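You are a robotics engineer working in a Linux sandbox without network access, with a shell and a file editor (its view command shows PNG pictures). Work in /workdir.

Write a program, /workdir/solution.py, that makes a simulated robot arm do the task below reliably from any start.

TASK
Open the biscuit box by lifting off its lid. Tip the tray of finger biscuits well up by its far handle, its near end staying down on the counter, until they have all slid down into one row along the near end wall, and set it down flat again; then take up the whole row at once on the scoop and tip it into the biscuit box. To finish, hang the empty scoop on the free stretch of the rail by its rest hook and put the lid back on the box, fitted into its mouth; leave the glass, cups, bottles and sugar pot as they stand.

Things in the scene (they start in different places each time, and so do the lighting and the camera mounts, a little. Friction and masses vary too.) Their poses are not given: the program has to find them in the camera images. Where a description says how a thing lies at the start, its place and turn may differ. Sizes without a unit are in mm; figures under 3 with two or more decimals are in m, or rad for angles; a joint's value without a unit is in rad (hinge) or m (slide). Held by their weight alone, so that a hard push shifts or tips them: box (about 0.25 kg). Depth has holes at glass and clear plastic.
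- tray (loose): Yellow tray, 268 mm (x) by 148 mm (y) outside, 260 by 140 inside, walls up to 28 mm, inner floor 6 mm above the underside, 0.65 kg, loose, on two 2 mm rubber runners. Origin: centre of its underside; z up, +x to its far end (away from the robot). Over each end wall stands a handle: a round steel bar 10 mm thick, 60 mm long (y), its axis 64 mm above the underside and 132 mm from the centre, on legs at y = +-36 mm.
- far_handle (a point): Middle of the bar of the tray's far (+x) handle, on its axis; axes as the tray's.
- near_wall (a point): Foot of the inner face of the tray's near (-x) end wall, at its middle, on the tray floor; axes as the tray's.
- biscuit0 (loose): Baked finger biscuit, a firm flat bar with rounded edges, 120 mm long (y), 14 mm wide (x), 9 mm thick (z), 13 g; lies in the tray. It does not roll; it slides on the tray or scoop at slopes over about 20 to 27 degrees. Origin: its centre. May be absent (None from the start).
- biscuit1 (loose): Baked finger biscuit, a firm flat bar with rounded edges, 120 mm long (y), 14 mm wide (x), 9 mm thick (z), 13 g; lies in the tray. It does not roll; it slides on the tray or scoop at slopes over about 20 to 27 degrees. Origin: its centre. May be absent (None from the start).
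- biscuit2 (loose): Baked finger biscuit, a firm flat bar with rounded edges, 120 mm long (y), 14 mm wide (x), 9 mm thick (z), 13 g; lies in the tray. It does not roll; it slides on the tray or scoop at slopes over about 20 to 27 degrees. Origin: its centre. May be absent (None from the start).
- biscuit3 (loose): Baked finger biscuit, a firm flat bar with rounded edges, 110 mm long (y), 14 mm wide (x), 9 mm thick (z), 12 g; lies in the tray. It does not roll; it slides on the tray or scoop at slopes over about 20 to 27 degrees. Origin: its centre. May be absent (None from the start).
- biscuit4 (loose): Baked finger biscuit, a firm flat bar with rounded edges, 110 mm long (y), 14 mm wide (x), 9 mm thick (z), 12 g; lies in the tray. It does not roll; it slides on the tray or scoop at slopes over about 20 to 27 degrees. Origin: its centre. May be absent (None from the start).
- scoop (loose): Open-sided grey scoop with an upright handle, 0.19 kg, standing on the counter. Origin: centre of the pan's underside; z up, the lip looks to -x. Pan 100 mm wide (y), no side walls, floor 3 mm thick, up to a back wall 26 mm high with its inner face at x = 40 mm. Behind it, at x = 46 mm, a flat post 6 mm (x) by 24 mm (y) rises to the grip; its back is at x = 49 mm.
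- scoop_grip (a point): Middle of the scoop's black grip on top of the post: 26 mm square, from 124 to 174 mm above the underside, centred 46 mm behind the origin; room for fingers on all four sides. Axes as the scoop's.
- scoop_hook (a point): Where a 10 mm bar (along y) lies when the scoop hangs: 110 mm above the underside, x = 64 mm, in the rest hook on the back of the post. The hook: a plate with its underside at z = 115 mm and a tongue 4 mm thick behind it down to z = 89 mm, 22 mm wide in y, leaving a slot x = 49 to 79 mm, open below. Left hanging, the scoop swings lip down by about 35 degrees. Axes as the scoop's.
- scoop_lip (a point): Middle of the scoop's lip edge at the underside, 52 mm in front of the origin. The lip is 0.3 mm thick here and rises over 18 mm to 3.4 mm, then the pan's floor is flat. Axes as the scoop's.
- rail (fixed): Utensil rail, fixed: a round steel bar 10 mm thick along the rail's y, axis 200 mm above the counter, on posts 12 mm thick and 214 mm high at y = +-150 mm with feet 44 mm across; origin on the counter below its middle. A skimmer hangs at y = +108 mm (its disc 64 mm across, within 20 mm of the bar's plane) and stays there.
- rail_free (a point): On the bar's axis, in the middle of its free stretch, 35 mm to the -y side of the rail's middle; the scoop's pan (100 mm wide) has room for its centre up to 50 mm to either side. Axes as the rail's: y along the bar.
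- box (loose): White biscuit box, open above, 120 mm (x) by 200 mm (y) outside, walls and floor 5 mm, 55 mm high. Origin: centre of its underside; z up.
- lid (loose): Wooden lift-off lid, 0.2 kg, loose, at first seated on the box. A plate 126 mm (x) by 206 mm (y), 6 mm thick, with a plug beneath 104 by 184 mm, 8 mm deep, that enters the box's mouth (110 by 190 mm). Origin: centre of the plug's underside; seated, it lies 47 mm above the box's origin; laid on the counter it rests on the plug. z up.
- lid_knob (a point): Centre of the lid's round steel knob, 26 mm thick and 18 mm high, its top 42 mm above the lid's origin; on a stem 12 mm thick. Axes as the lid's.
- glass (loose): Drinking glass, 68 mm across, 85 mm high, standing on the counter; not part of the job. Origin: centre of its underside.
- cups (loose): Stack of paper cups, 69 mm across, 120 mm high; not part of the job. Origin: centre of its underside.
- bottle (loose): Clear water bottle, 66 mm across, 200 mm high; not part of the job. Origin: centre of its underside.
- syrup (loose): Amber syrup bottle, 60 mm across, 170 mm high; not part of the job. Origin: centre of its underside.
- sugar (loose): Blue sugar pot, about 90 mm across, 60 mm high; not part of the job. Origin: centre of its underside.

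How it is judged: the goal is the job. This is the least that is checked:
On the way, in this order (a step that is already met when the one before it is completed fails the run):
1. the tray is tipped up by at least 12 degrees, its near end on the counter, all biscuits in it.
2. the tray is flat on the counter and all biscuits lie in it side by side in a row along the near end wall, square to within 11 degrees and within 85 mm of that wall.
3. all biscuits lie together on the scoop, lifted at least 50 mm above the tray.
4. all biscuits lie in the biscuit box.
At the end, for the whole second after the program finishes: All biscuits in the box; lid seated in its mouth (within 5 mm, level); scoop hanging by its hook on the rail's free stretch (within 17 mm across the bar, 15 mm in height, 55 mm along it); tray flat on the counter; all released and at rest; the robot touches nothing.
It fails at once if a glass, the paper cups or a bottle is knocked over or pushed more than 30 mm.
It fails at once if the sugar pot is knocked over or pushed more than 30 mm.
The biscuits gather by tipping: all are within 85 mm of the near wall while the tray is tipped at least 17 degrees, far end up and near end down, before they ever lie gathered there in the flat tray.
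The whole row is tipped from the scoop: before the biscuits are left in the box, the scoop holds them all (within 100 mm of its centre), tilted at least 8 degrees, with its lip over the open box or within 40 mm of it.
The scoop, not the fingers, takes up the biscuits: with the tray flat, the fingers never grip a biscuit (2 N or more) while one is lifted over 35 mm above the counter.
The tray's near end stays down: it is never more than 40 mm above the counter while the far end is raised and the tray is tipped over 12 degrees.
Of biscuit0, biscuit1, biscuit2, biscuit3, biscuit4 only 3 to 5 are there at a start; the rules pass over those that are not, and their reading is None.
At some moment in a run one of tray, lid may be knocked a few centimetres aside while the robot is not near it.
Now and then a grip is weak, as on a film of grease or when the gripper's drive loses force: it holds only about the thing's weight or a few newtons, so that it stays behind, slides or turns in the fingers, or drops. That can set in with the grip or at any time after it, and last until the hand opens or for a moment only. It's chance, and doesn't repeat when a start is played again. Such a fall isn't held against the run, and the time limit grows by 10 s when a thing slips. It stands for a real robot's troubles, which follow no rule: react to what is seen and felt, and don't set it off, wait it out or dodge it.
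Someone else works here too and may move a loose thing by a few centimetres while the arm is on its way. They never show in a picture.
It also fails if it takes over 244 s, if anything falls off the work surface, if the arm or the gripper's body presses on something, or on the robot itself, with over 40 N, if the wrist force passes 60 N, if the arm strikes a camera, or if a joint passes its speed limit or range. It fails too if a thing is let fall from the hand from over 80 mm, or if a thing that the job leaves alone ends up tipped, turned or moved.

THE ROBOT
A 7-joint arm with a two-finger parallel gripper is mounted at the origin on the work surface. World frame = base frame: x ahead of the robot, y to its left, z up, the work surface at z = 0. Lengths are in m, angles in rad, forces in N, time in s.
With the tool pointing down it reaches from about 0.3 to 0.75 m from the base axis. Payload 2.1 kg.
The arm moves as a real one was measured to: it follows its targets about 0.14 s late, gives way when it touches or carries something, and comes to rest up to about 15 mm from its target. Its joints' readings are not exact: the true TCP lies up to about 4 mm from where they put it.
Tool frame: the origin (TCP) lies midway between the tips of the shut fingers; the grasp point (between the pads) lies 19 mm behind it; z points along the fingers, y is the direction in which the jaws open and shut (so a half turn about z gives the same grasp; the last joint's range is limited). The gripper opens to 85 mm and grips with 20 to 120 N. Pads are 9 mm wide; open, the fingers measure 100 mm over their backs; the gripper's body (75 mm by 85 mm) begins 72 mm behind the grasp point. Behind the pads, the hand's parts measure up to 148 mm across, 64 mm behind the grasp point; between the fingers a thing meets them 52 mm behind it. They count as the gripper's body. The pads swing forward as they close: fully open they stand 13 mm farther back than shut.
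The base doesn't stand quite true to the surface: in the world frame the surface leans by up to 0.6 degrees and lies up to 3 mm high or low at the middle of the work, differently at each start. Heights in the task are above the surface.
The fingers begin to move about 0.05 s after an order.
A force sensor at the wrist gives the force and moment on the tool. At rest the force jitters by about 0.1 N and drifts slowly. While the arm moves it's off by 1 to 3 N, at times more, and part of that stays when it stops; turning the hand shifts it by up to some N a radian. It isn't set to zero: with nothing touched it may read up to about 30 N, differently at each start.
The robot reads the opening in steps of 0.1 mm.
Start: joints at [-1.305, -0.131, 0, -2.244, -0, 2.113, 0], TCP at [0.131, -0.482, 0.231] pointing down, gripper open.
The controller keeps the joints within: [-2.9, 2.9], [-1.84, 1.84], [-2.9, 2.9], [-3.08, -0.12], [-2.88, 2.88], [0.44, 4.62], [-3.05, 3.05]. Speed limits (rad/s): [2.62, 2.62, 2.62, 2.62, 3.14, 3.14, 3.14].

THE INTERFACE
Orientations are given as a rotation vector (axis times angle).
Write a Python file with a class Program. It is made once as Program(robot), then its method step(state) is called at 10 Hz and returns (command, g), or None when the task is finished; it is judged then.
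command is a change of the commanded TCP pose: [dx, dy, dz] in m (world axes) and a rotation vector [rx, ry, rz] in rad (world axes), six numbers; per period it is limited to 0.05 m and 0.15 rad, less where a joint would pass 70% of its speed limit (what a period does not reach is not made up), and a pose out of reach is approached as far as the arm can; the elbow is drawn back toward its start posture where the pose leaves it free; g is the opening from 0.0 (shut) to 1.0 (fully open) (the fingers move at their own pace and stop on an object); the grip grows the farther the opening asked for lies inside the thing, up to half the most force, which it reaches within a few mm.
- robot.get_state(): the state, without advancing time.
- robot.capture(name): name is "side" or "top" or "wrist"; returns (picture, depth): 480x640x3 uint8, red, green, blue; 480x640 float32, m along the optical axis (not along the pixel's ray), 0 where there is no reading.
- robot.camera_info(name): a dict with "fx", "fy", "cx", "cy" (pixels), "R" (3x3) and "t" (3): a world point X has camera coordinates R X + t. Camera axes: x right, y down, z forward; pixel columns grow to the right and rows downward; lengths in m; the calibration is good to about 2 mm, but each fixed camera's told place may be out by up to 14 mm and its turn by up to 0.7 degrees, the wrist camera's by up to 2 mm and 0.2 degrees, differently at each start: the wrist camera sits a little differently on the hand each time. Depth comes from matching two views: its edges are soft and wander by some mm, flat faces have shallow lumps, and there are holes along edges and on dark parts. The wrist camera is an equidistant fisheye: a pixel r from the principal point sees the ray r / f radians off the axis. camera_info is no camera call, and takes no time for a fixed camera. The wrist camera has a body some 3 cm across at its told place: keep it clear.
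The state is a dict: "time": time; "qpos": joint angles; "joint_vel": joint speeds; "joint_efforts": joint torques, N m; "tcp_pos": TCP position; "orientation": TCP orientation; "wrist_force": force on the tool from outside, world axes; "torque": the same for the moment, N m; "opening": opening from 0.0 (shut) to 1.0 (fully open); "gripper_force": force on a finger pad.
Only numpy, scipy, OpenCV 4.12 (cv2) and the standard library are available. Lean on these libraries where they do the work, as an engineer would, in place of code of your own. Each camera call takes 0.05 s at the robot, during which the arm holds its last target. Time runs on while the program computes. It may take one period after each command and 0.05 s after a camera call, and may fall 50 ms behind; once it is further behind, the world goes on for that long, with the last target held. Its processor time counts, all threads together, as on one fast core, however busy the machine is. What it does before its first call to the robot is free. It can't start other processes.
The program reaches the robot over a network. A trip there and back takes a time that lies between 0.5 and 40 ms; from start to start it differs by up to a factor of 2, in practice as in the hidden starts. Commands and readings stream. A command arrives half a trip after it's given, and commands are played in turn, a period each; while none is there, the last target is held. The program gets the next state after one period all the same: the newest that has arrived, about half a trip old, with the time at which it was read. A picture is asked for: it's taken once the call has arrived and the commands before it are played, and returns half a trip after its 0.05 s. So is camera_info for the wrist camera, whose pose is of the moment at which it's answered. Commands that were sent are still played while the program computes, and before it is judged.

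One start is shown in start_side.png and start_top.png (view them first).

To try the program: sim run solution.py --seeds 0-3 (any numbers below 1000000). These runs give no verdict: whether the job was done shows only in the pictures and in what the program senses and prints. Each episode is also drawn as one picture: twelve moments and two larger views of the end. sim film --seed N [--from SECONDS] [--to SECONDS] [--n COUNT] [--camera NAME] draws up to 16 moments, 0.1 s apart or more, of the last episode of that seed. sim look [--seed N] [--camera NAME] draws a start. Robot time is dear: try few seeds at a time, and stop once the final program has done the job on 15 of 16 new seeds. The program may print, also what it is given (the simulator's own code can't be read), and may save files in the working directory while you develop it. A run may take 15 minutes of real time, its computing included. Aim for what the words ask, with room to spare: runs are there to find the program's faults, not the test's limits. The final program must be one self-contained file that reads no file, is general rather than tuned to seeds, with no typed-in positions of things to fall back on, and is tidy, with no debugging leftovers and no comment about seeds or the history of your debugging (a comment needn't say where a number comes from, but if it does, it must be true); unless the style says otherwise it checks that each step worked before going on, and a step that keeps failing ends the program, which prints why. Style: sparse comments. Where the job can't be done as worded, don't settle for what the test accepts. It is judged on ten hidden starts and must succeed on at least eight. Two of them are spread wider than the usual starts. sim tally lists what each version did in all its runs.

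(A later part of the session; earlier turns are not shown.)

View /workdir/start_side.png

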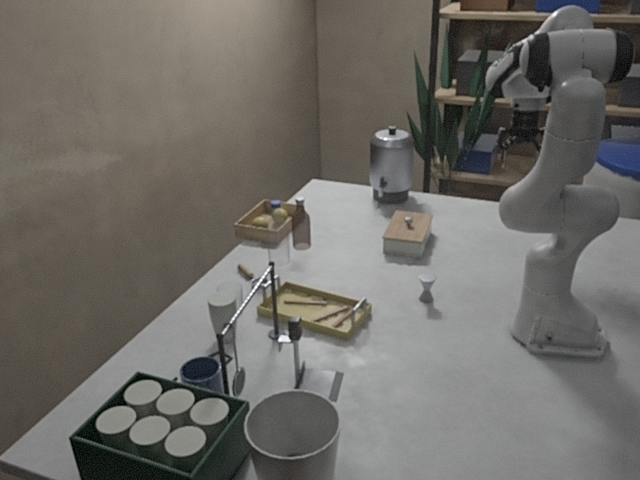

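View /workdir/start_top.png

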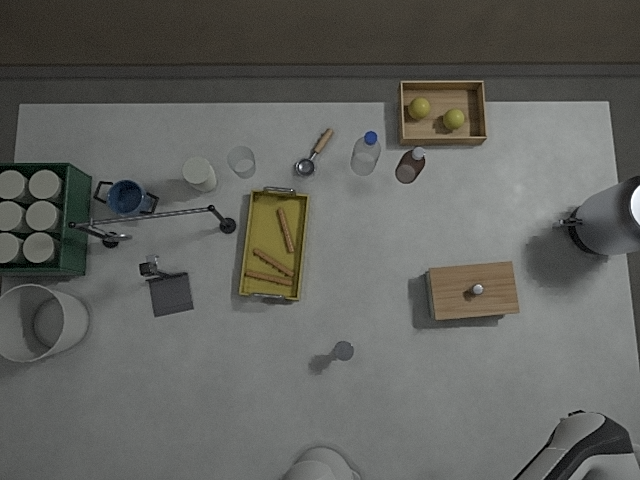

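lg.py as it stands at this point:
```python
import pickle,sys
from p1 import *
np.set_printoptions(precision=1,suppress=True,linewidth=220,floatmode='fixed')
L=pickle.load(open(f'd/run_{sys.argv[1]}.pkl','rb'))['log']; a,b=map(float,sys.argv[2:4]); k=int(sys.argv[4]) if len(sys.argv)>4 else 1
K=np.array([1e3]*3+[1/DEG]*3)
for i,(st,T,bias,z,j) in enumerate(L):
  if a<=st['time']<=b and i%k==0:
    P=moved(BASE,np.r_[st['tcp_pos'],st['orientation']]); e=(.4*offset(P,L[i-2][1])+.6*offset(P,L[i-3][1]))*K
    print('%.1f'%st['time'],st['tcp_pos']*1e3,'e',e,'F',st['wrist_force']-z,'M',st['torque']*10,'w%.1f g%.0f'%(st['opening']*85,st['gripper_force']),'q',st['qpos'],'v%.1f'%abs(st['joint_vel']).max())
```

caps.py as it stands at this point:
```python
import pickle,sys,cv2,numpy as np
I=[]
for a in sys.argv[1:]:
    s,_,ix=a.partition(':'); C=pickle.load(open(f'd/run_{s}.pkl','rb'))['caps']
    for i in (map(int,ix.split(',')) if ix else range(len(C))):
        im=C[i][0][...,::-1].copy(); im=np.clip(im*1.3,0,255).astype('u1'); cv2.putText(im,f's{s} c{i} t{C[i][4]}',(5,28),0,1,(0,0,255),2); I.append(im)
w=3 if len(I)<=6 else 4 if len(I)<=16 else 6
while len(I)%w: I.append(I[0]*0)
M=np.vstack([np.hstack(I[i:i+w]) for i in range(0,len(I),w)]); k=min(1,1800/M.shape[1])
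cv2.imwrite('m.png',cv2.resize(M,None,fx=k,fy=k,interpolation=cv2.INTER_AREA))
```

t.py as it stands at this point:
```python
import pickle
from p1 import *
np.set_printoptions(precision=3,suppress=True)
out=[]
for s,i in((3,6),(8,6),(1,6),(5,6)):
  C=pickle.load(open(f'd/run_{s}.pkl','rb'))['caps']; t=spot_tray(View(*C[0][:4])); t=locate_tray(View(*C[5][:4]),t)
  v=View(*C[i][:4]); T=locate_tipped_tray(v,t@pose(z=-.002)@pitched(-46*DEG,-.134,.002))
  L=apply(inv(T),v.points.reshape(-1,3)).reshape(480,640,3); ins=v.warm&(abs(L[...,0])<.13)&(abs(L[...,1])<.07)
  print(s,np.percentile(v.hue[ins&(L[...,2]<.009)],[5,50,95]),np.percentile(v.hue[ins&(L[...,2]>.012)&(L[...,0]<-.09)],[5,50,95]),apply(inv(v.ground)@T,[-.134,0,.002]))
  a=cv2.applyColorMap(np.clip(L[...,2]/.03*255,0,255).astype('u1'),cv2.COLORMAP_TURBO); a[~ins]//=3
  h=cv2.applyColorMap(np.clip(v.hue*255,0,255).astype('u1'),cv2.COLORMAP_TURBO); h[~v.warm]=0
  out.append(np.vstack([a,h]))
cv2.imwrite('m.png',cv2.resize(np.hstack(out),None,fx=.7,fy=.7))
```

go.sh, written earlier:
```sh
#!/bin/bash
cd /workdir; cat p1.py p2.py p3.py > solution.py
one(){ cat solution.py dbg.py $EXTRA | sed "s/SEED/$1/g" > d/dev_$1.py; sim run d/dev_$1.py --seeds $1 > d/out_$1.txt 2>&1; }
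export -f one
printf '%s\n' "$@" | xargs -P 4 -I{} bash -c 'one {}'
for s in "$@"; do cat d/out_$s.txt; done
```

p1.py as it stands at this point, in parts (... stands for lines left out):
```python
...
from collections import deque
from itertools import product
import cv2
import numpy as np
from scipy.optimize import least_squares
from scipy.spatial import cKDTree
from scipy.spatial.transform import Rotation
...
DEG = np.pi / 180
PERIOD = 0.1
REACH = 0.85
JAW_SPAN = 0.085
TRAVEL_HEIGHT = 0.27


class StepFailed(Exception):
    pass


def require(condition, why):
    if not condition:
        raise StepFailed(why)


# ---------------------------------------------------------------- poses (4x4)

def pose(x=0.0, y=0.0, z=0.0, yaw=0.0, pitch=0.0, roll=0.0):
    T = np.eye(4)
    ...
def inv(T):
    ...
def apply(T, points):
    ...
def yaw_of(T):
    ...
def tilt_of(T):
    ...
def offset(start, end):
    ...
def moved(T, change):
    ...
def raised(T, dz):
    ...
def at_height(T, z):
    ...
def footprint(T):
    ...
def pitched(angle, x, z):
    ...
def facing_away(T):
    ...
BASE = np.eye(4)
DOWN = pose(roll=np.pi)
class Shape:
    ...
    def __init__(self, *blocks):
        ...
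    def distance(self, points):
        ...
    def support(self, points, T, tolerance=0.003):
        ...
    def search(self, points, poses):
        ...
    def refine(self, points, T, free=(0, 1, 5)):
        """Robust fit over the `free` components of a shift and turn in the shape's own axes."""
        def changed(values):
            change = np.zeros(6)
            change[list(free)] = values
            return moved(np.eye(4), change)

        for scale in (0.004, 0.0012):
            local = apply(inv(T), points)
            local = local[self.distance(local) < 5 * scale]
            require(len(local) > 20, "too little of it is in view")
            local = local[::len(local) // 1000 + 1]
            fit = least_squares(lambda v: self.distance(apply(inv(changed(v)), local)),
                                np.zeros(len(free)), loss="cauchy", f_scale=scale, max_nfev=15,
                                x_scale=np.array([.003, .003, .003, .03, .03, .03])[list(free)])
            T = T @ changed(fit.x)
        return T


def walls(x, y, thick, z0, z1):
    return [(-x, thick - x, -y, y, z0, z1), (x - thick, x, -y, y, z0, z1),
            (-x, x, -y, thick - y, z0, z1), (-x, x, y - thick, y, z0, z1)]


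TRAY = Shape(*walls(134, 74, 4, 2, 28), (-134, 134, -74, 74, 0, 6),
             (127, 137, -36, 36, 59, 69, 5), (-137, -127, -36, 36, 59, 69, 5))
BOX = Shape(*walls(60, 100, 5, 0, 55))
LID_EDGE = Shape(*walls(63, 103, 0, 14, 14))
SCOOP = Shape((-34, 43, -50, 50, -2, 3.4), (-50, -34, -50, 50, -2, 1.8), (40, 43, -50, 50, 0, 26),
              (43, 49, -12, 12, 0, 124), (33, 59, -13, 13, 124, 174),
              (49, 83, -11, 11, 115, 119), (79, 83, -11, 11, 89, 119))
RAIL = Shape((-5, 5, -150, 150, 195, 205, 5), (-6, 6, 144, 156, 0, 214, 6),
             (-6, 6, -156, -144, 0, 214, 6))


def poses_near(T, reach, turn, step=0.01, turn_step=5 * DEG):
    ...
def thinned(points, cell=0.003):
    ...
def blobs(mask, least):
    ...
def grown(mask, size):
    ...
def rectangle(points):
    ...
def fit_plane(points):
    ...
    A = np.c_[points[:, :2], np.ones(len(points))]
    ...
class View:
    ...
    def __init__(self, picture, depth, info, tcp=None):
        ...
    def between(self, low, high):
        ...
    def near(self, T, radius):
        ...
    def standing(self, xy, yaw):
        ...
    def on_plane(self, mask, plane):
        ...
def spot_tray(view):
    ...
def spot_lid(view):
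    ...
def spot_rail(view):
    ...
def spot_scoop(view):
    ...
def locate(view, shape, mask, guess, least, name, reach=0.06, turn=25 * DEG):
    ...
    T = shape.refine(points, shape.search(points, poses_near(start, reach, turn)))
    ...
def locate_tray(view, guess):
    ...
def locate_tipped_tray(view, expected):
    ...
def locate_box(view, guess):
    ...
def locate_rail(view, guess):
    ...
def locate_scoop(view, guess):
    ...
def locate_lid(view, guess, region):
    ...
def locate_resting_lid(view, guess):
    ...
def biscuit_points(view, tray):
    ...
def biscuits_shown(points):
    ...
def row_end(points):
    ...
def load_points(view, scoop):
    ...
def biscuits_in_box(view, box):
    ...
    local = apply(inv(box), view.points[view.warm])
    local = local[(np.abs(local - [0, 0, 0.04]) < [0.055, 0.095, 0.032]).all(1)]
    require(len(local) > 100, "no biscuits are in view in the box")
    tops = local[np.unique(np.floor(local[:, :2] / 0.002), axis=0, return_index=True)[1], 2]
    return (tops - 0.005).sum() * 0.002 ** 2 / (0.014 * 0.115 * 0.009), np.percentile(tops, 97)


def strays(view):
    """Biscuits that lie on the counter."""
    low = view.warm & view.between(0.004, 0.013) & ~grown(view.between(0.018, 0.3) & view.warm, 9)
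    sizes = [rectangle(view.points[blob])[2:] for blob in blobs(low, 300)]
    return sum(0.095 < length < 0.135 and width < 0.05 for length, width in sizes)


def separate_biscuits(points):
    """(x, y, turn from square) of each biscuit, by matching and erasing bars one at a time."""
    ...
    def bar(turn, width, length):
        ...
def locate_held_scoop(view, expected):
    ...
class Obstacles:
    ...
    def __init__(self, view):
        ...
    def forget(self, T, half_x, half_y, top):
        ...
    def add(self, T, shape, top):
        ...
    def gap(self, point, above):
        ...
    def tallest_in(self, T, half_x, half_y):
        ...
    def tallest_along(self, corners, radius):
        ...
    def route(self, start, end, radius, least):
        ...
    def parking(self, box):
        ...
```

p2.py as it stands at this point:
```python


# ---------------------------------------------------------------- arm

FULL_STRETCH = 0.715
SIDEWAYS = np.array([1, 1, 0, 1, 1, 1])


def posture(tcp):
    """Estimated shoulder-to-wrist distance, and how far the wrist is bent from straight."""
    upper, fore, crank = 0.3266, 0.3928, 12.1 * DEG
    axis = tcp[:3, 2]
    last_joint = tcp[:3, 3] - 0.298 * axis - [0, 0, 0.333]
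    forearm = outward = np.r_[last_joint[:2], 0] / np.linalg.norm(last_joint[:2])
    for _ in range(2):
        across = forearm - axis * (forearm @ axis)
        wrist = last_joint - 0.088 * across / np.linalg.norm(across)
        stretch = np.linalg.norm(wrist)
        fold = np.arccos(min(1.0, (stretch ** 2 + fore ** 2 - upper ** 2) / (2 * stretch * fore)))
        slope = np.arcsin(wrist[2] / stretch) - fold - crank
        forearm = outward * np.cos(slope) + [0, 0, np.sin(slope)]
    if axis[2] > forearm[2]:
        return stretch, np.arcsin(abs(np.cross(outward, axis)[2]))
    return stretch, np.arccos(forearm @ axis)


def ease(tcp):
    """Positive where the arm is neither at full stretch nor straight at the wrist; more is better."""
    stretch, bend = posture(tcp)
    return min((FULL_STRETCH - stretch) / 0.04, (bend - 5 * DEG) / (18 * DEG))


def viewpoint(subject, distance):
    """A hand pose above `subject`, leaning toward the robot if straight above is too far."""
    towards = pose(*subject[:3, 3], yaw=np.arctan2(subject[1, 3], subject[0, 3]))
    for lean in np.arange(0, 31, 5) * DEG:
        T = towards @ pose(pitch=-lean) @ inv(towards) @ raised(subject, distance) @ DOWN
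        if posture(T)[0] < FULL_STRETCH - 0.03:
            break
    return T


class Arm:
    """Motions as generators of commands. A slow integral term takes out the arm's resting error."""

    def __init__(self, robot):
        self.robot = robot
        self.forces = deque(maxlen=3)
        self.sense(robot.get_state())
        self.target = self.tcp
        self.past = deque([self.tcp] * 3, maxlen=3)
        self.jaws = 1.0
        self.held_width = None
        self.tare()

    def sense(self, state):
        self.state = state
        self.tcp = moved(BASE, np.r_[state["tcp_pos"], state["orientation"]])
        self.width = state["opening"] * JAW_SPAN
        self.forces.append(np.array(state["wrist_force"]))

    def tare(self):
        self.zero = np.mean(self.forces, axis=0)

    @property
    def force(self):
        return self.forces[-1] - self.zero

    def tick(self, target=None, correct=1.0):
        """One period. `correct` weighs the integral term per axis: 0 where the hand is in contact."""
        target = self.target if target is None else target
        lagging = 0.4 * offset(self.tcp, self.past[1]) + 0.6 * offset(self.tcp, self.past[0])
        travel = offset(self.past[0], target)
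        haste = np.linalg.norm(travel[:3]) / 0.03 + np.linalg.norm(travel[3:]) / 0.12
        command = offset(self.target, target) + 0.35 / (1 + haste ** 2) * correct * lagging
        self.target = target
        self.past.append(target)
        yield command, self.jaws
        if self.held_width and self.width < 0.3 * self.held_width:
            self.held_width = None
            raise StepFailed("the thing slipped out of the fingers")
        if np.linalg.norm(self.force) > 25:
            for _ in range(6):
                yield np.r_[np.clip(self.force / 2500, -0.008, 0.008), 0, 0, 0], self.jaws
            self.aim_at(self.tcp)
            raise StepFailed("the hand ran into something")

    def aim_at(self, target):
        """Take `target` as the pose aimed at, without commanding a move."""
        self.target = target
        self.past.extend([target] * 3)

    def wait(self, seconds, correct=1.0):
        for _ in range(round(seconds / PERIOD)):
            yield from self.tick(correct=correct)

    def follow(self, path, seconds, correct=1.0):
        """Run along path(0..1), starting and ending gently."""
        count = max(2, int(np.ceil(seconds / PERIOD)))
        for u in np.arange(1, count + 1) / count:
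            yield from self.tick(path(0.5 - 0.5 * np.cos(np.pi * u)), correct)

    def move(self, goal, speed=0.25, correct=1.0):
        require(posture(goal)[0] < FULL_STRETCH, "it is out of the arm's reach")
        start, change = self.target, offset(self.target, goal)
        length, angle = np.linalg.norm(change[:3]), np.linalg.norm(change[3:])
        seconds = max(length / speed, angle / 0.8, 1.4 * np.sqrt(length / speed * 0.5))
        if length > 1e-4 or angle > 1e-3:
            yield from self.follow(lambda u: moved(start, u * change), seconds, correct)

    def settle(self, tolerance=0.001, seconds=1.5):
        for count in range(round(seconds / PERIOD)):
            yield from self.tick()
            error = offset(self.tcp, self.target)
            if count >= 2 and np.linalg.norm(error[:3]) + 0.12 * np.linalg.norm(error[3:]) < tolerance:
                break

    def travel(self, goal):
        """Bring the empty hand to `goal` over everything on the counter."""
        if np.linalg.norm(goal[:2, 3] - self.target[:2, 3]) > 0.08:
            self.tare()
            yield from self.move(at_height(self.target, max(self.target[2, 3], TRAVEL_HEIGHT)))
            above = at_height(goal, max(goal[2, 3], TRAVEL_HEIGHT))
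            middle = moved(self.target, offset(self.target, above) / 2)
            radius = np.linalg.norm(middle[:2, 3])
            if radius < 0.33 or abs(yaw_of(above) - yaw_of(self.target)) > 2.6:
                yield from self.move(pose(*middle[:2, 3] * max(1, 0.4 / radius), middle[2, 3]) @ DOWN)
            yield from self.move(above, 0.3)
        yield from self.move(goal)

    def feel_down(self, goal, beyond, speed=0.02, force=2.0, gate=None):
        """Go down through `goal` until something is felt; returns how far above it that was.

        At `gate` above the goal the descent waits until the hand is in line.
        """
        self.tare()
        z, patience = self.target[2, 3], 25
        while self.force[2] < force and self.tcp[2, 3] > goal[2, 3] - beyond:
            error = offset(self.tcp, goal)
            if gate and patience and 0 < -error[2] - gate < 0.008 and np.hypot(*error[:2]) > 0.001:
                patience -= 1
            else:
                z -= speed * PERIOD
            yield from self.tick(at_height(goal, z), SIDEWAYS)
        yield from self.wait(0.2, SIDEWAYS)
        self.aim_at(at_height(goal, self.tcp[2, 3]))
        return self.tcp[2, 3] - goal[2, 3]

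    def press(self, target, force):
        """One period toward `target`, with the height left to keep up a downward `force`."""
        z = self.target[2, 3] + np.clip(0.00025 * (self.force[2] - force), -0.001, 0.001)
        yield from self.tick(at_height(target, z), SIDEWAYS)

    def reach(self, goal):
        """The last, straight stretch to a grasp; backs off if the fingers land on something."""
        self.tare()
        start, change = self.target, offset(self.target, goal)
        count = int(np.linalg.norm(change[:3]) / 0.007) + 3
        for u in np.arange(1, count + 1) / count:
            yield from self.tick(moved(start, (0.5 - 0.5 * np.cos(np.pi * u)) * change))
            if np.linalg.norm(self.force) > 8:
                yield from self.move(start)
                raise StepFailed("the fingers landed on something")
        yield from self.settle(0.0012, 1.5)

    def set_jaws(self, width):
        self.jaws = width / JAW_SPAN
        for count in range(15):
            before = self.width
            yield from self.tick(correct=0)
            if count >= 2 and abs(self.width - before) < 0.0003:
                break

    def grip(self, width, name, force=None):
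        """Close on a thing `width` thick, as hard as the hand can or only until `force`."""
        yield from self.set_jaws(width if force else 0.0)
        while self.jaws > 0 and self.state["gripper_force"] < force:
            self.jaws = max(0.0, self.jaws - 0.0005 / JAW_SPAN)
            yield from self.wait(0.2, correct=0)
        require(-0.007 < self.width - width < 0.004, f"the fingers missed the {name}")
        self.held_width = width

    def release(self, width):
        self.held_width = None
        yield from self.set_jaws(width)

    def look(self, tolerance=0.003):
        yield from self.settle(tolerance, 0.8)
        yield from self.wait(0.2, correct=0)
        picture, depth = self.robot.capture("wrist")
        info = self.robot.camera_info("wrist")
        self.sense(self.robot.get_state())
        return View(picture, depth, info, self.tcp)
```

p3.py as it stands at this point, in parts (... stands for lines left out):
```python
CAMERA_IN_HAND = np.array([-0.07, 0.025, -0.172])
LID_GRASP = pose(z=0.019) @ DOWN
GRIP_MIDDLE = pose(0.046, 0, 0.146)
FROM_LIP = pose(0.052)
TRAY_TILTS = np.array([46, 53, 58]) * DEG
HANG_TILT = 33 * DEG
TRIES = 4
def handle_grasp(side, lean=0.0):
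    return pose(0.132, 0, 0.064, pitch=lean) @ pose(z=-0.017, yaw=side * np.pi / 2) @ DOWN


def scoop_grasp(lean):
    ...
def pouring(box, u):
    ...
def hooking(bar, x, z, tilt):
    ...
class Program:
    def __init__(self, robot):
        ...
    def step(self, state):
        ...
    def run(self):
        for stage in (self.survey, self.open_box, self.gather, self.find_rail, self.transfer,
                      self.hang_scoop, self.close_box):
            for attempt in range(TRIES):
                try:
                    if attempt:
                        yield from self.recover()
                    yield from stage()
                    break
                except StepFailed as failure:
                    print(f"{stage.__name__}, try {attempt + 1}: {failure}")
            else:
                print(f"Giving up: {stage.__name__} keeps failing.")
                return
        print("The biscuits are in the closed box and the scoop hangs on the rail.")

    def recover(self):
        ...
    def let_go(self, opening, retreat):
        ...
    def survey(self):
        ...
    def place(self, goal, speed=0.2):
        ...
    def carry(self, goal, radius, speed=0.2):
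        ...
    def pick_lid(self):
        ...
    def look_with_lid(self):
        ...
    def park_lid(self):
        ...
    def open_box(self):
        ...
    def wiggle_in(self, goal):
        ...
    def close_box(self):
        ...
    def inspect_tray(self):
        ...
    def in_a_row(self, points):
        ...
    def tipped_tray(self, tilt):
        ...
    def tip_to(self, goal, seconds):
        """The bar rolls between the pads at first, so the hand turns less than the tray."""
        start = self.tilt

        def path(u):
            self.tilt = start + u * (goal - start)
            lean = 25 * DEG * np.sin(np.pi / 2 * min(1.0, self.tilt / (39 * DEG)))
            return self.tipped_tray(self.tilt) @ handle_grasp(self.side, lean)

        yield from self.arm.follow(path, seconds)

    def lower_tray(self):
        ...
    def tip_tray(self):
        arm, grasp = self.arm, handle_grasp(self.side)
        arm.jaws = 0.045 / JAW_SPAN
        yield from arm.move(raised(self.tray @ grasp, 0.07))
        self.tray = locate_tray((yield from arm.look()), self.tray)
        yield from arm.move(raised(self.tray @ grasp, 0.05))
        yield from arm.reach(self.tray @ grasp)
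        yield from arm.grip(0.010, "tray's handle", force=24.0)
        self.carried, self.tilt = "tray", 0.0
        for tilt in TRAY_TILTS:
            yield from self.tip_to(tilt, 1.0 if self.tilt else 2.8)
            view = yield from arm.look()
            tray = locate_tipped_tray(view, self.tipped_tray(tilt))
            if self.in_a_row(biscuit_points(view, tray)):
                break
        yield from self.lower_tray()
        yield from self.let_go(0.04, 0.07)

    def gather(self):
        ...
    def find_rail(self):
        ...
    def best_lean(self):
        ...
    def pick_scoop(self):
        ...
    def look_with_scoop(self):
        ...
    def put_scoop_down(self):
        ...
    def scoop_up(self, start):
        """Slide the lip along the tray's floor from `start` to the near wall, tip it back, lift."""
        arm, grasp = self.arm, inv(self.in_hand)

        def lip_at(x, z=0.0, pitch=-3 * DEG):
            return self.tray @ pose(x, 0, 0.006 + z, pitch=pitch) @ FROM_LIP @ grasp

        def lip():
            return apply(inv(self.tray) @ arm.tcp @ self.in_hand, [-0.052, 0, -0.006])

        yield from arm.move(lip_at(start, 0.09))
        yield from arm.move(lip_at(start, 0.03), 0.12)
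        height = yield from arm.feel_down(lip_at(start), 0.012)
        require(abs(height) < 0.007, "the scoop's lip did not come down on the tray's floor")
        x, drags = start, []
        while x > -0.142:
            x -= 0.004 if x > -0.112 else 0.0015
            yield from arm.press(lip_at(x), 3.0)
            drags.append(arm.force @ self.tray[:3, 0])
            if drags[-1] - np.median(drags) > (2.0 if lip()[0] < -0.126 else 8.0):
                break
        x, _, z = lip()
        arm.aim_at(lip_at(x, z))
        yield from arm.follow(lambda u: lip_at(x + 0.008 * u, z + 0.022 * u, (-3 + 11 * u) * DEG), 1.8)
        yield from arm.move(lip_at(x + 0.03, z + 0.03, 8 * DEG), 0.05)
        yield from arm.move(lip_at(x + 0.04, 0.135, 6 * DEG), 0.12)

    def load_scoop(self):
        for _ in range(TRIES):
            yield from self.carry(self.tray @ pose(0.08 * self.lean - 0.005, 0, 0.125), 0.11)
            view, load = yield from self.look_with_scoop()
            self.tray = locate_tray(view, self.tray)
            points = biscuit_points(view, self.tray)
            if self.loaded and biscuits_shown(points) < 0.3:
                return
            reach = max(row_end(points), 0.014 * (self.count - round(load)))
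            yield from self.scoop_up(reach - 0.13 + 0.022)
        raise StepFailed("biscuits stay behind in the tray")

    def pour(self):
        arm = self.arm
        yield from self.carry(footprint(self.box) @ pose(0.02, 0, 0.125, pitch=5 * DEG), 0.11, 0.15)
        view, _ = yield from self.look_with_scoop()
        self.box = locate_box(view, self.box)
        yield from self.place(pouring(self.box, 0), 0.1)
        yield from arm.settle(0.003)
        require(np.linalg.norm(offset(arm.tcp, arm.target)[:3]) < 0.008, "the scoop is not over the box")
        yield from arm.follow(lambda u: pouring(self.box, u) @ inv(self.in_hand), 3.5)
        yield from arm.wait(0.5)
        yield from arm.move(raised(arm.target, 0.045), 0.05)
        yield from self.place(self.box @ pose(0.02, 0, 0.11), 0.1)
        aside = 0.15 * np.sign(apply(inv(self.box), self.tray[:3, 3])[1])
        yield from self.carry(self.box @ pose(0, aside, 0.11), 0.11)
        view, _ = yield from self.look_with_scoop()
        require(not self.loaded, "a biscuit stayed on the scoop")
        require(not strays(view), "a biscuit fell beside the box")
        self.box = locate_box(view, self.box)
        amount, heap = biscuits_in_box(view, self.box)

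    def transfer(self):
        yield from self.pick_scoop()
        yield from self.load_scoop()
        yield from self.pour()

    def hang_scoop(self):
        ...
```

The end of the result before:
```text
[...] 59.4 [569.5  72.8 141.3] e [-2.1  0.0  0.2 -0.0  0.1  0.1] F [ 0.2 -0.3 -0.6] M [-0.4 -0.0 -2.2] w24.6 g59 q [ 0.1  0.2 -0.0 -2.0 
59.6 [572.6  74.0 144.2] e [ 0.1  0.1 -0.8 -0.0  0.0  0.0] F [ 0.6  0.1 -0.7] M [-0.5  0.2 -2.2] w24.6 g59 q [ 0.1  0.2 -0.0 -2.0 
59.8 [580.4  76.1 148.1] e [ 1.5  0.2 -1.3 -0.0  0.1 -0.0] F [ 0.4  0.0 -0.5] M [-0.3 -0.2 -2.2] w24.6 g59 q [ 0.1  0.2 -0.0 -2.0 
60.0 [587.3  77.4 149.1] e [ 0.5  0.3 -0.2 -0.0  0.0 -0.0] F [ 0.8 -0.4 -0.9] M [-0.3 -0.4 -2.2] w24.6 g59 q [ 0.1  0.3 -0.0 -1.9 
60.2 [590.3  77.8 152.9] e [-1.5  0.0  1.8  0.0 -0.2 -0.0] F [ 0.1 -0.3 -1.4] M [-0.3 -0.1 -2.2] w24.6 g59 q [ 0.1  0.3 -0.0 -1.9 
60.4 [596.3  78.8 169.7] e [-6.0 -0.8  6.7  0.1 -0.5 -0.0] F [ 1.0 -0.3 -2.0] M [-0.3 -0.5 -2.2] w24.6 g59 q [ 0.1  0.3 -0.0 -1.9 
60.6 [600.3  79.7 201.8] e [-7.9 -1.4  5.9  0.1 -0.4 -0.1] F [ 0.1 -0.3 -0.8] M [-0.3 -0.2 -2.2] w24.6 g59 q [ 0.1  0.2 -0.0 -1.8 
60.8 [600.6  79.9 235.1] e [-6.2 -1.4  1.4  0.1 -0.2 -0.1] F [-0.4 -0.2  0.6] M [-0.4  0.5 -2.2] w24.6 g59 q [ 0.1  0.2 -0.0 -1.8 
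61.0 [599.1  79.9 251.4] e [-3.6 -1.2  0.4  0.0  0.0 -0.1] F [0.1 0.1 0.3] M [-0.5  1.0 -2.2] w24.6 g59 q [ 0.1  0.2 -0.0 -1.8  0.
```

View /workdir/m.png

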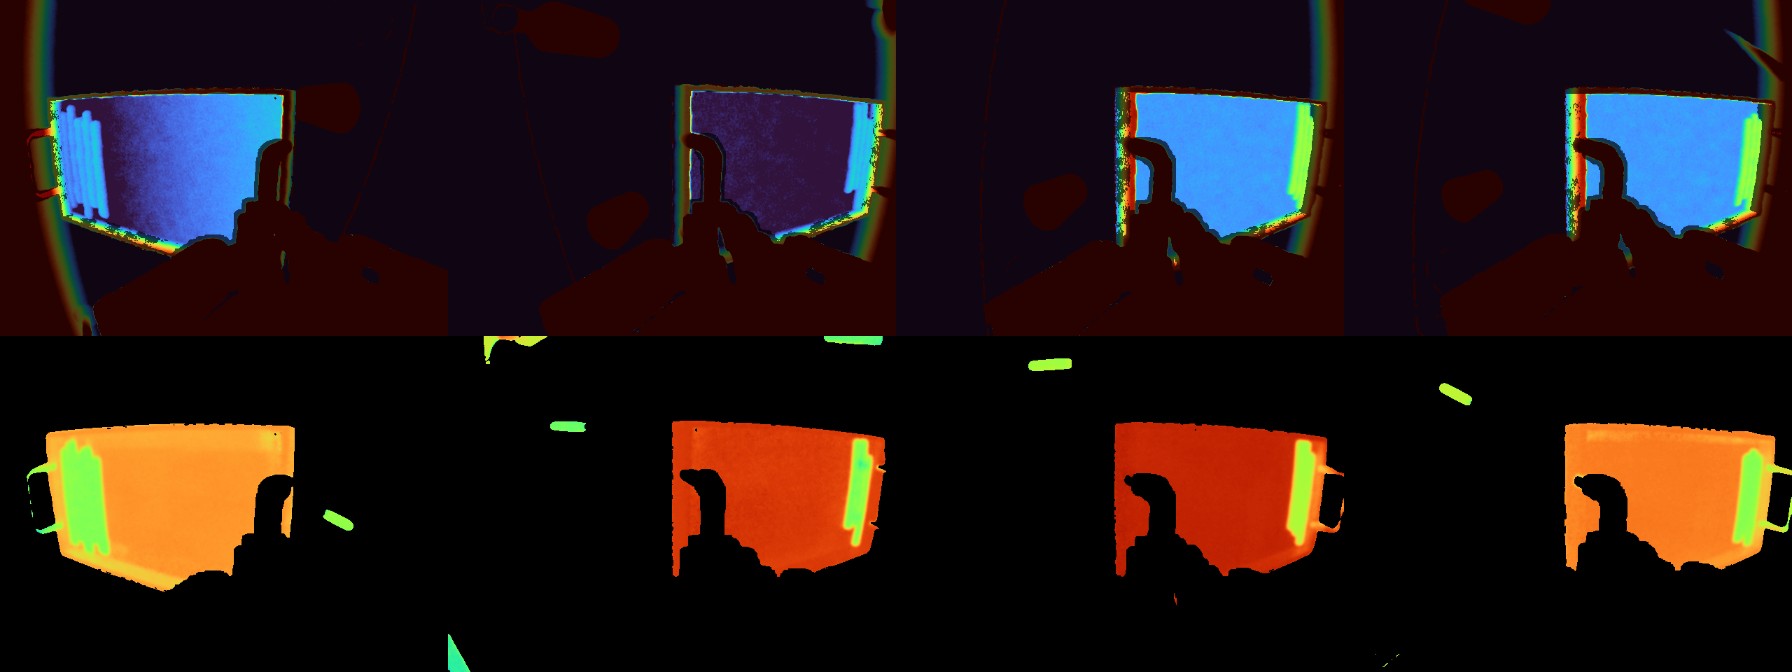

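```bash
cd /workdir; grep -hE "feel_down|grip|tipped" d/run_8.txt d/run_3.txt; python3 lg.py 8 22 25 1 | cut -c1-130; python3 caps.py 8:6,9,12,15 3:6,9
```

View /workdir/m.png

```text
7.4    grip None w 22.8 62 F [-0.4  0.1  0.2] err [-0.8  0.5 -0.8  0.   0.1 -0. ]
11.7    feel_down 2.5 w 22.8 62 F [-0.8 -0.2  4. ] err [-1.5  1.6  0.   0.   0.2  0. ]
23.7    grip None w 7.6 30 F [-0.9 -0.6  0.5] err [-0.5  0.1  0.5 -0.   0.1 -0. ]
27.2 c6 locate_tipped_tray [497.2 112.2  94.4 -12.4 -41.6   0.1] vs [-9.8 -2.4  5.2 -0.1  3.9 -0.2]
31.1    feel_down 13.4 w 7.5 25 F [-3.2  0.4  6.6] err [ 0.7 -0.9  0.  -0.1  0.  -0. ]
41.1    grip None w 7.6 30 F [-1.1 -0.5  2.2] err [-0.3 -0.2 -0.1 -0.1  0.1 -0.1]
45.0 c9 locate_tipped_tray [499.4 112.5  99.8 -12.  -44.8   0.2] vs [-3.3 -1.   6.6  0.2  0.7  0.2]
49.4    feel_down 1.1 w 7.6 30 F [-5.4 -0.1  6.1] err [ 0.4 -0.2  0.  -0.  -0.1  0. ]
59.5    grip None w 7.6 30 F [-1.1 -0.3  2.8] err [-0.2 -0.1 -0.  -0.1  0.1 -0.2]
63.3 c12 locate_tipped_tray [498.7 111.9  99.9 -11.7 -44.8   0.3] vs [-3.2 -1.   6.7  0.3  0.6  0.4]
67.7    feel_down 0.9 w 7.6 30 F [-4.7  0.2  5.7] err [ 0.  -0.1  0.  -0.1 -0.   0. ]
77.8    grip None w 7.6 30 F [-1.1  0.1  2.9] err [-0.2 -0.1 -0.  -0.1  0.1 -0.1]
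81.7 c15 locate_tipped_tray [500.  110.6  97.2 -11.5 -42.4  -0.6] vs [-4.  -1.2  3.6  0.3  3.  -0.5]
8.7    grip None w 22.8 62 F [-0.6 -0.7  0.4] err [-0.5 -0.5  0.  -0.   0.1  0. ]
13.2    feel_down -2.5 w 22.8 62 F [-0.8 -0.6  4.3] err [-1.7 -1.7  0.  -0.1  0.2 -0. ]
24.6    grip None w 7.6 30 F [-1.  -0.4  2.7] err [-0.3 -0.2  0.3 -0.   0.1  0. ]
28.4 c6 locate_tipped_tray [541.9  17.1  95.2  21.6 -43.5   0.2] vs [-4.6 -0.5  5.6 -0.4  3.  -0.6]
33.0    feel_down 0.8 w 7.6 30 F [-4.4 -0.8  6.2] err [ 0.1  0.1  0.   0.  -0.  -0. ]
43.0    grip None w 7.6 30 F [-1.1 -0.1  2.1] err [-0.3 -0.1 -0.1  0.1  0.2  0.1]
46.9 c9 locate_tipped_tray [540.   17.   96.9  21.2 -45.4   0.4] vs [-4.4 -0.1  8.  -0.6  1.1 -0.5]
51.4    feel_down 1.4 w 7.6 30 F [-4.3 -0.5  6.2] err [ 0.3  0.3  0.   0.  -0.  -0. ]
61.5    grip None w 7.6 30 F [-1.4  0.   3.2] err [-0.3 -0.1 -0.1  0.1  0.2  0.1]
65.4 c12 locate_tipped_tray [540.2  18.4  94.8  20.8 -43.2   0.5] vs [-5.  -0.1  5.5 -0.6  3.3 -0.4]
69.8    feel_down 1.4 w 7.6 30 F [-3.9 -0.5  5.2] err [ 0.2  0.2  0.   0.  -0.  -0. ]
79.9    grip None w 7.6 30 F [-1.6 -0.1  3. ] err [-0.3 -0.1 -0.1  0.1  0.2  0.1]
83.7 c15 locate_tipped_tray [539.4  19.3  94.9  20.3 -43.2   0.5] vs [-4.9 -0.2  5.6 -0.6  3.2 -0.4]
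22.0 [675.5  76.4  48.4] e [-0.3  0.0 -0.4 -0.0  0.2  0.0] F [ 0.0 -0.5 -0.5] M [-2.2  2.9 -0.3] w45.0 g0 q [ 0.1  0.6  0.0 -1.7 -
22.1 [675.4  76.4  47.8] e [-0.2  0.0  0.2 -0.0  0.1  0.0] F [-0.2 -0.5 -0.7] M [-2.3  2.8 -0.2] w39.1 g0 q [ 0.1  0.6  0.0 -1.7 -
22.2 [675.4  76.4  47.5] e [-0.2  0.0  0.6 -0.0  0.1  0.0] F [-0.3 -0.5 -0.5] M [-2.3  2.9 -0.2] w24.2 g0 q [ 0.1  0.6  0.0 -1.7 -
22.3 [675.5  76.4  47.4] e [-0.3  0.0  0.7 -0.0  0.1  0.0] F [-0.2 -0.5 -0.4] M [-2.4  2.7 -0.0] w10.5 g0 q [ 0.1  0.6  0.0 -1.7 -
22.4 [675.7  76.4  47.5] e [-0.5  0.1  0.6 -0.0  0.1  0.0] F [-0.1 -0.4 -0.6] M [-2.4  3.2 -0.2] w10.1 g0 q [ 0.1  0.6  0.0 -1.7 -
22.5 [675.7  76.4  47.5] e [-0.5  0.1  0.6 -0.0  0.1  0.0] F [-0.3 -0.5 -0.5] M [-2.3  3.0 -0.2] w10.1 g0 q [ 0.1  0.6  0.0 -1.7 -
22.6 [675.7  76.4  47.5] e [-0.5  0.1  0.6 -0.0  0.1  0.0] F [-0.7 -0.5  0.0] M [-2.5  4.6 -0.2] w9.6 g3 q [ 0.1  0.6  0.0 -1.7 -0
22.7 [675.7  76.4  47.5] e [-0.5  0.1  0.6 -0.0  0.1  0.0] F [-0.8 -0.6  0.2] M [-2.5  4.5 -0.2] w9.6 g3 q [ 0.1  0.6  0.0 -1.7 -0
22.8 [675.7  76.4  47.5] e [-0.5  0.1  0.6 -0.0  0.1  0.0] F [-0.9 -0.7  0.3] M [-2.6  4.8 -0.1] w9.2 g7 q [ 0.1  0.6  0.0 -1.7 -0
22.9 [675.7  76.4  47.5] e [-0.5  0.1  0.6 -0.0  0.1  0.0] F [-0.8 -0.6  0.4] M [-2.6  4.8 -0.2] w9.2 g7 q [ 0.1  0.6  0.0 -1.7 -0
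23.0 [675.7  76.4  47.5] e [-0.5  0.1  0.6 -0.0  0.1  0.0] F [-0.8 -0.6  0.4] M [-2.5  4.9 -0.1] w8.7 g12 q [ 0.1  0.6  0.0 -1.7 -
23.1 [675.7  76.4  47.5] e [-0.5  0.1  0.6 -0.0  0.1  0.0] F [-0.7 -0.6  0.5] M [-2.6  4.7 -0.1] w8.7 g12 q [ 0.1  0.6  0.0 -1.7 -
23.2 [675.7  76.4  47.5] e [-0.5  0.1  0.5 -0.0  0.1  0.0] F [-0.8 -0.6  0.3] M [-2.6  4.8 -0.2] w8.4 g18 q [ 0.1  0.6  0.0 -1.7 -
23.3 [675.7  76.4  47.5] e [-0.5  0.1  0.5 -0.0  0.1  0.0] F [-0.9 -0.6  0.4] M [-2.7  4.8 -0.1] w8.4 g18 q [ 0.1  0.6  0.0 -1.7 -
23.4 [675.7  76.4  47.5] e [-0.5  0.1  0.5 -0.0  0.1  0.0] F [-0.8 -0.6  0.2] M [-2.5  4.9 -0.1] w8.0 g24 q [ 0.1  0.6  0.0 -1.7 -
23.5 [675.7  76.4  47.5] e [-0.5  0.1  0.5 -0.0  0.1  0.0] F [-0.9 -0.6  0.3] M [-2.7  4.8 -0.1] w8.0 g24 q [ 0.1  0.6  0.0 -1.7 -
23.6 [675.7  76.4  47.6] e [-0.5  0.1  0.5 -0.0  0.1 -0.0] F [-0.9 -0.7  0.4] M [-2.6  5.0 -0.1] w7.6 g30 q [ 0.1  0.6  0.0 -1.7 -
23.7 [675.7  76.4  47.6] e [-0.5  0.1  0.5 -0.0  0.1 -0.0] F [-0.9 -0.6  0.5] M [-2.6  5.2 -0.1] w7.6 g30 q [ 0.1  0.6  0.0 -1.7 -
23.8 [675.7  76.4  47.6] e [-0.5  0.1  0.5 -0.0  0.1 -0.0] F [-0.7 -0.6  0.1] M [-2.6  4.6 -0.1] w7.6 g30 q [ 0.1  0.6  0.0 -1.7 -
23.9 [675.7  76.4  47.6] e [-0.6  0.1  0.7 -0.0  0.1  0.0] F [-0.2 -0.6 -0.8] M [-2.6  3.2 -0.1] w7.6 g30 q [ 0.1  0.6  0.0 -1.7 -
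24.0 [675.7  76.4  47.6] e [-0.8  0.1  1.8  0.0  0.1  0.0] F [ 0.3 -0.6 -2.2] M [-2.7  1.4 -0.1] w7.6 g30 q [ 0.1  0.6  0.0 -1.7 -
24.1 [675.7  76.4  47.8] e [-1.4  0.2  4.1  0.0  0.1 -0.0] F [ 0.4 -0.9 -3.0] M [-3.0  0.9 -0.2] w7.6 g30 q [ 0.1  0.6  0.0 -1.7 -
24.2 [675.7  76.5  48.6] e [-2.4  0.3  7.0  0.0  0.0 -0.0] F [ 0.2 -0.7 -3.3] M [-3.1  1.6 -0.3] w7.6 g30 q [ 0.1  0.6  0.0 -1.7 -
24.3 [675.8  76.8  50.6] e [-3.7  0.3  9.8  0.1 -0.1 -0.0] F [ 0.6 -0.8 -4.0] M [-3.2  0.5 -0.2] w7.6 g29 q [ 0.1  0.6  0.0 -1.7 -
24.4 [675.6  77.3  55.3] e [-5.3  0.2 10.9  0.1 -0.1 -0.1] F [ 0.8 -0.6 -4.5] M [-3.1  0.7 -0.0] w7.6 g27 q [ 0.1  0.6  0.0 -1.7 -
24.5 [675.0  78.1  63.6] e [-6.9 -0.2  9.5  0.1 -0.2 -0.1] F [ 0.1 -0.8 -4.3] M [-3.0  2.2 -0.1] w7.5 g25 q [ 0.1  0.6  0.0 -1.7 -
24.6 [672.7  79.5  74.0] e [-7.3 -1.0  6.8  0.0 -0.4 -0.2] F [-0.9  0.0 -5.0] M [-2.2  4.7 -0.1] w7.5 g25 q [ 0.1  0.6  0.0 -1.7 -
24.7 [669.7  81.2  85.1] e [-7.7 -2.0  4.3  0.0 -0.5 -0.4] F [-1.0 -0.5 -5.6] M [-2.2  3.9 -0.2] w7.5 g25 q [ 0.1  0.6  0.0 -1.7 -
24.8 [665.9  82.6  96.2] e [-7.9 -2.6  2.5 -0.0 -0.3 -0.5] F [-1.2 -0.5 -4.5] M [-2.4  2.8 -0.1] w7.5 g25 q [ 0.1  0.5  0.0 -1.7 -
24.9 [661.4  83.7 107.2] e [-7.9 -2.8  1.4 -0.1 -0.2 -0.7] F [-0.1 -0.1 -5.0] M [-2.7  0.9 -0.3] w7.5 g25 q [ 0.1  0.5  0.0 -1.7 -
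```

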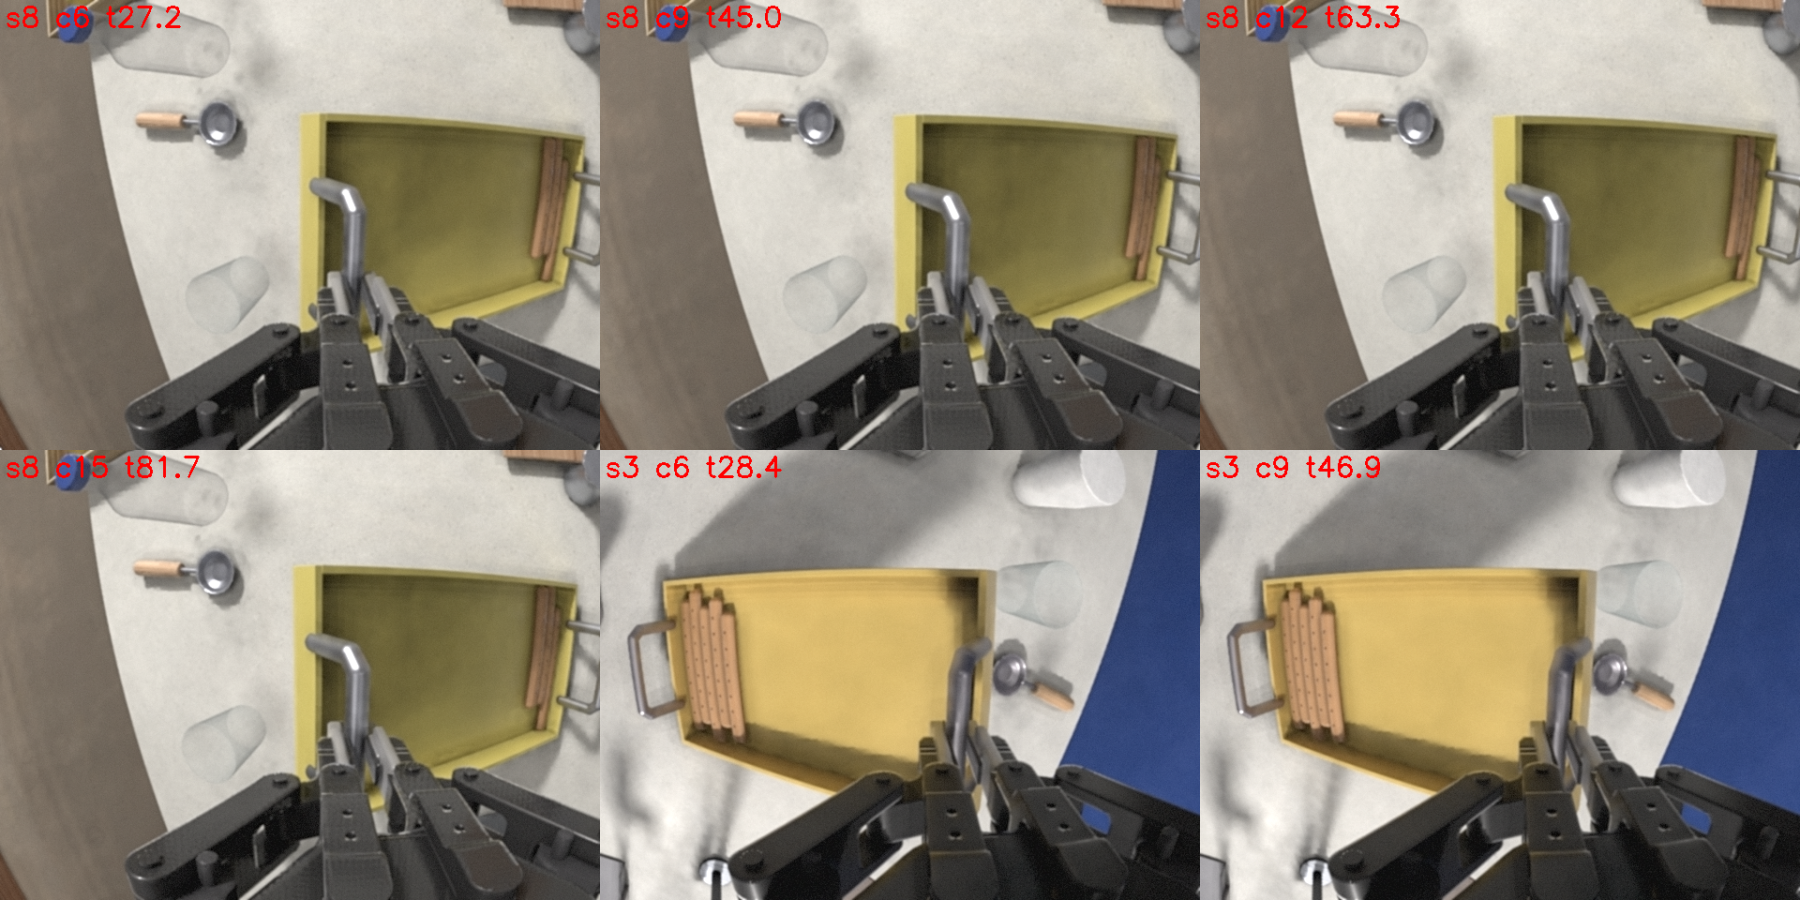

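```bash
cd /workdir; cat > ed.py <<'E'
def edit(fn,*pairs):
    s=open(fn).read()
    for a,b in pairs:
        assert s.count(a)==1,(s.count(a),a)
        s=s.replace(a,b)
    open(fn,'w').write(s)
E
python3 - <<'E'
from ed import edit
edit('p1.py',
("(-134, 134, -74, 74, 0, 6),","(-134, 134, -74, 74, 6, 6),"),
("(-34, 43, -50, 50, -2, 3.4), (-50, -34, -50, 50, -2, 1.8)","(-36, 43, -50, 50, 3.2, 3.2), (-48, -36, -50, 50, 2, 2)"),
("""        for scale in (0.004, 0.0012):""","""        # The first pass ignores depth inside a block, so that it cannot catch on a thin wall's back.
        for scale, floor in ((0.004, 0.0), (0.0012, -1.0)):"""),
("""            fit = least_squares(lambda v: self.distance(apply(inv(changed(v)), local)),
                                np.zeros""","""            fit = least_squares(lambda v: np.maximum(self.distance(apply(inv(changed(v)), local)), floor),
                                np.zeros"""),
('''def strays(view):
    """Biscuits that lie on the counter."""
    low = view.warm & view.between(0.004, 0.013) & ~grown(view.between(0.018, 0.3) & view.warm, 9)
''','''def strays(view, box):
    """How many biscuit-sized things lie on the counter outside the box."""
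    in_box = (np.abs(apply(inv(box), view.points)[..., :2]) < [0.06, 0.10]).all(2)
    low = view.warm & view.between(0.004, 0.013) & ~in_box
    low &= ~grown(view.between(0.018, 0.3) & view.warm, 9)
'''))
edit('p2.py',
("""            for _ in range(6):
                yield np.r_[np.clip(self.force / 2500, -0.008, 0.008), 0, 0, 0], self.jaws
            self.aim_at(self.tcp)
""","""            yield from self.give_way(6)
"""),
('''    def aim_at(''','''    def give_way(self, periods):
        """Stop pushing, and aim at where the hand then is."""
        for _ in range(periods):
            yield np.r_[np.clip(self.force / 2000, -0.008, 0.008), 0, 0, 0], self.jaws
        self.aim_at(self.tcp)

    def aim_at('''),
("self.jaws - 0.0005 / JAW_SPAN)\n            yield from self.wait(0.2, correct=0)","self.jaws - 0.0003 / JAW_SPAN)\n            yield from self.tick(correct=0)"),
)
edit('p3.py',
("pose(z=-0.017, yaw","pose(z=-0.021, yaw"),
("force=24.0","force=21.0"),
('''        """The bar rolls between the pads at first, so the hand turns less than the tray."""''',
'''        """The bar first rolls between the pads, which keeps the wrist bent; higher up, the hand
        turns a little ahead of the tray, so that the pads' friction holds the near end down."""'''),
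("lean = 25 * DEG * np.sin(np.pi / 2 * min(1.0, self.tilt / (39 * DEG)))","lean = np.interp(self.tilt / DEG, [0, 22, 27, 32, 46, 58], [0, 23, 26, 27, 24, 29]) * DEG"),
("""        x, _, z = lip()
        arm.aim_at(lip_at(x, z))
""","""        yield from arm.give_way(3)
        x, _, z = lip()
        arm.aim_at(lip_at(x, z))
"""),
("""            if self.loaded and biscuits_shown(points) < 0.3:
                return
            reach = max(row_end(points), 0.014 * (self.count - round(load)))
            yield from self.scoop_up(reach - 0.13 + 0.022)
""","""            left = biscuits_shown(points)
            if left < 0.4:
                return
            if row_end(points) > 0.014 * left + 0.035:
                yield from self.gather_again()
            else:
                reach = max(row_end(points), 0.014 * (self.count - round(load)))
                yield from self.scoop_up(reach - 0.13 + 0.022)
"""),
("""    def load_scoop(self):""","""    def gather_again(self):
        print("The row has come apart; tipping the tray again.")
        if self.loaded:
            yield from self.place(self.tray @ pose(-0.06, 0, 0.04) @ FROM_LIP, 0.1)
            yield from self.place(self.tray @ pose(-0.05, 0, 0.025, pitch=-36 * DEG) @ FROM_LIP, 0.05)
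            yield from self.place(self.tray @ pose(-0.02, 0, 0.06, pitch=-36 * DEG) @ FROM_LIP, 0.05)
            yield from self.place(self.tray @ pose(0, 0, 0.11))
            self.loaded = False
        yield from self.put_scoop_down()
        yield from self.let_go(0.06, 0.07)
        yield from self.gather()
        yield from self.pick_scoop()

    def load_scoop(self):"""),
("""        yield from self.place(self.box @ pose(0.02, 0, 0.11), 0.1)
        aside""","""        yield from self.place(self.box @ pose(0.02, 0, 0.11), 0.1)

    def check_box(self):
        aside"""),
("""        require(not strays(view), "a biscuit fell beside the box")
        self.box = locate_box(view, self.box)
        amount, heap = biscuits_in_box(view, self.box)
""","""        self.box = locate_box(view, self.box)
        amount, heap = biscuits_in_box(view, self.box)
        if amount < self.count * (0.95 if strays(view, self.box) else 0.5):
            raise JobLost("not all biscuits have reached the box")
"""),
("""        yield from self.pour()
""","""        if self.loaded:
            yield from self.pour()
        yield from self.check_box()
"""),
("""                    print(f"{stage.__name__}, try {attempt + 1}: {failure}")
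""","""                    print(f"{stage.__name__}, try {attempt + 1}: {failure}")
                except JobLost as loss:
                    print(f"Giving up in {stage.__name__}: {loss}.")
                    return
"""))
edit('p1.py',("""class StepFailed(Exception):
    pass
""",'''class StepFailed(Exception):
    """A step did not work and may be tried again."""


class JobLost(Exception):
    """Something has happened that the robot cannot put right."""
'''))
edit('dbg.py',("biscuits_in_box'","biscuits_in_box strays'"))
E
python3 t.py; sed -i 's/^cd \/workdir;/cd \/workdir; true;/' go.sh; time ./go.sh 3 4 6 7
```

```text
3 [0.683 0.722 0.729] [0.459 0.477 0.676] [ 0.457 -0.017  0.   ]
8 [0.835 0.86  0.874] [0.445 0.512 0.849] [0.402 0.133 0.   ]
1 [0.896 0.905 0.91 ] [0.501 0.554 0.835] [ 0.436  0.045 -0.   ]
5 [0.726 0.757 0.763] [0.466 0.537 0.708] [ 0.411 -0.026 -0.   ]
seed 3: ran (77.0 s, 2.67 s of it while the program computed)
  peaks (forces smoothed over 0.04 s; joint_speed as a share of its limit): {'wrist_N': 7.92, 'joint_speed': 0.69}; upsets: ['lid knocked at 29.9 s']
  printed:
    75.3 hang_scoop, try 1: it is out of the arm's reach
    75.3 hang_scoop, try 2: it is out of the arm's reach
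    75.3 hang_scoop, try 3: it is out of the arm's reach
    75.3 hang_scoop, try 4: it is out of the arm's reach
    75.3 Giving up: hang_scoop keeps failing.
seed 3 drawn, picture: /workdir/pics/film_11_3.png
1 run
seed 4: ran (113.12 s, 3.57 s of it while the program computed)
  peaks (forces smoothed over 0.04 s; joint_speed as a share of its limit): {'wrist_N': 6.9, 'joint_speed': 0.49}
  printed:
    64.0 transfer, try 1: it is out of the arm's reach
    80.1 transfer, try 2: it is out of the arm's reach
    96.0 transfer, try 3: it is out of the arm's reach
    111.8 transfer, try 4: it is out of the arm's reach
    111.8 Giving up: transfer keeps failing.
seed 4 drawn, picture: /workdir/pics/film_13_4.png
1 run
seed 6: ran (126.94 s, 3.43 s of it while the program computed)
  peaks (forces smoothed over 0.04 s; joint_speed as a share of its limit): {'wrist_N': 7.17, 'joint_speed': 0.69}; upsets: ['tray knocked at 17.7 s']
  printed:
    75.6 hang_scoop, try 1: it is out of the arm's reach
    125.5 The biscuits are in the closed box and the scoop hangs on the rail.
seed 6 drawn, picture: /workdir/pics/film_12_6.png
1 run
seed 7: ran (150.04 s, 4.23 s of it while the program computed)
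  peaks (forces smoothed over 0.04 s; joint_speed as a share of its limit): {'wrist_N': 6.42, 'joint_speed': 0.69}; upsets: ['tray knocked at 27.1 s']
  printed:
    29.8 gather, try 1: the tray has not come up with the hand
    123.7 close_box, try 1: the lid is not where it was
    148.6 The biscuits are in the closed box and the scoop hangs on the rail.
seed 7 drawn, picture: /workdir/pics/film_14_7.png
1 run

real	3m57.767s
user	0m0.188s
sys	0m0.046s
```

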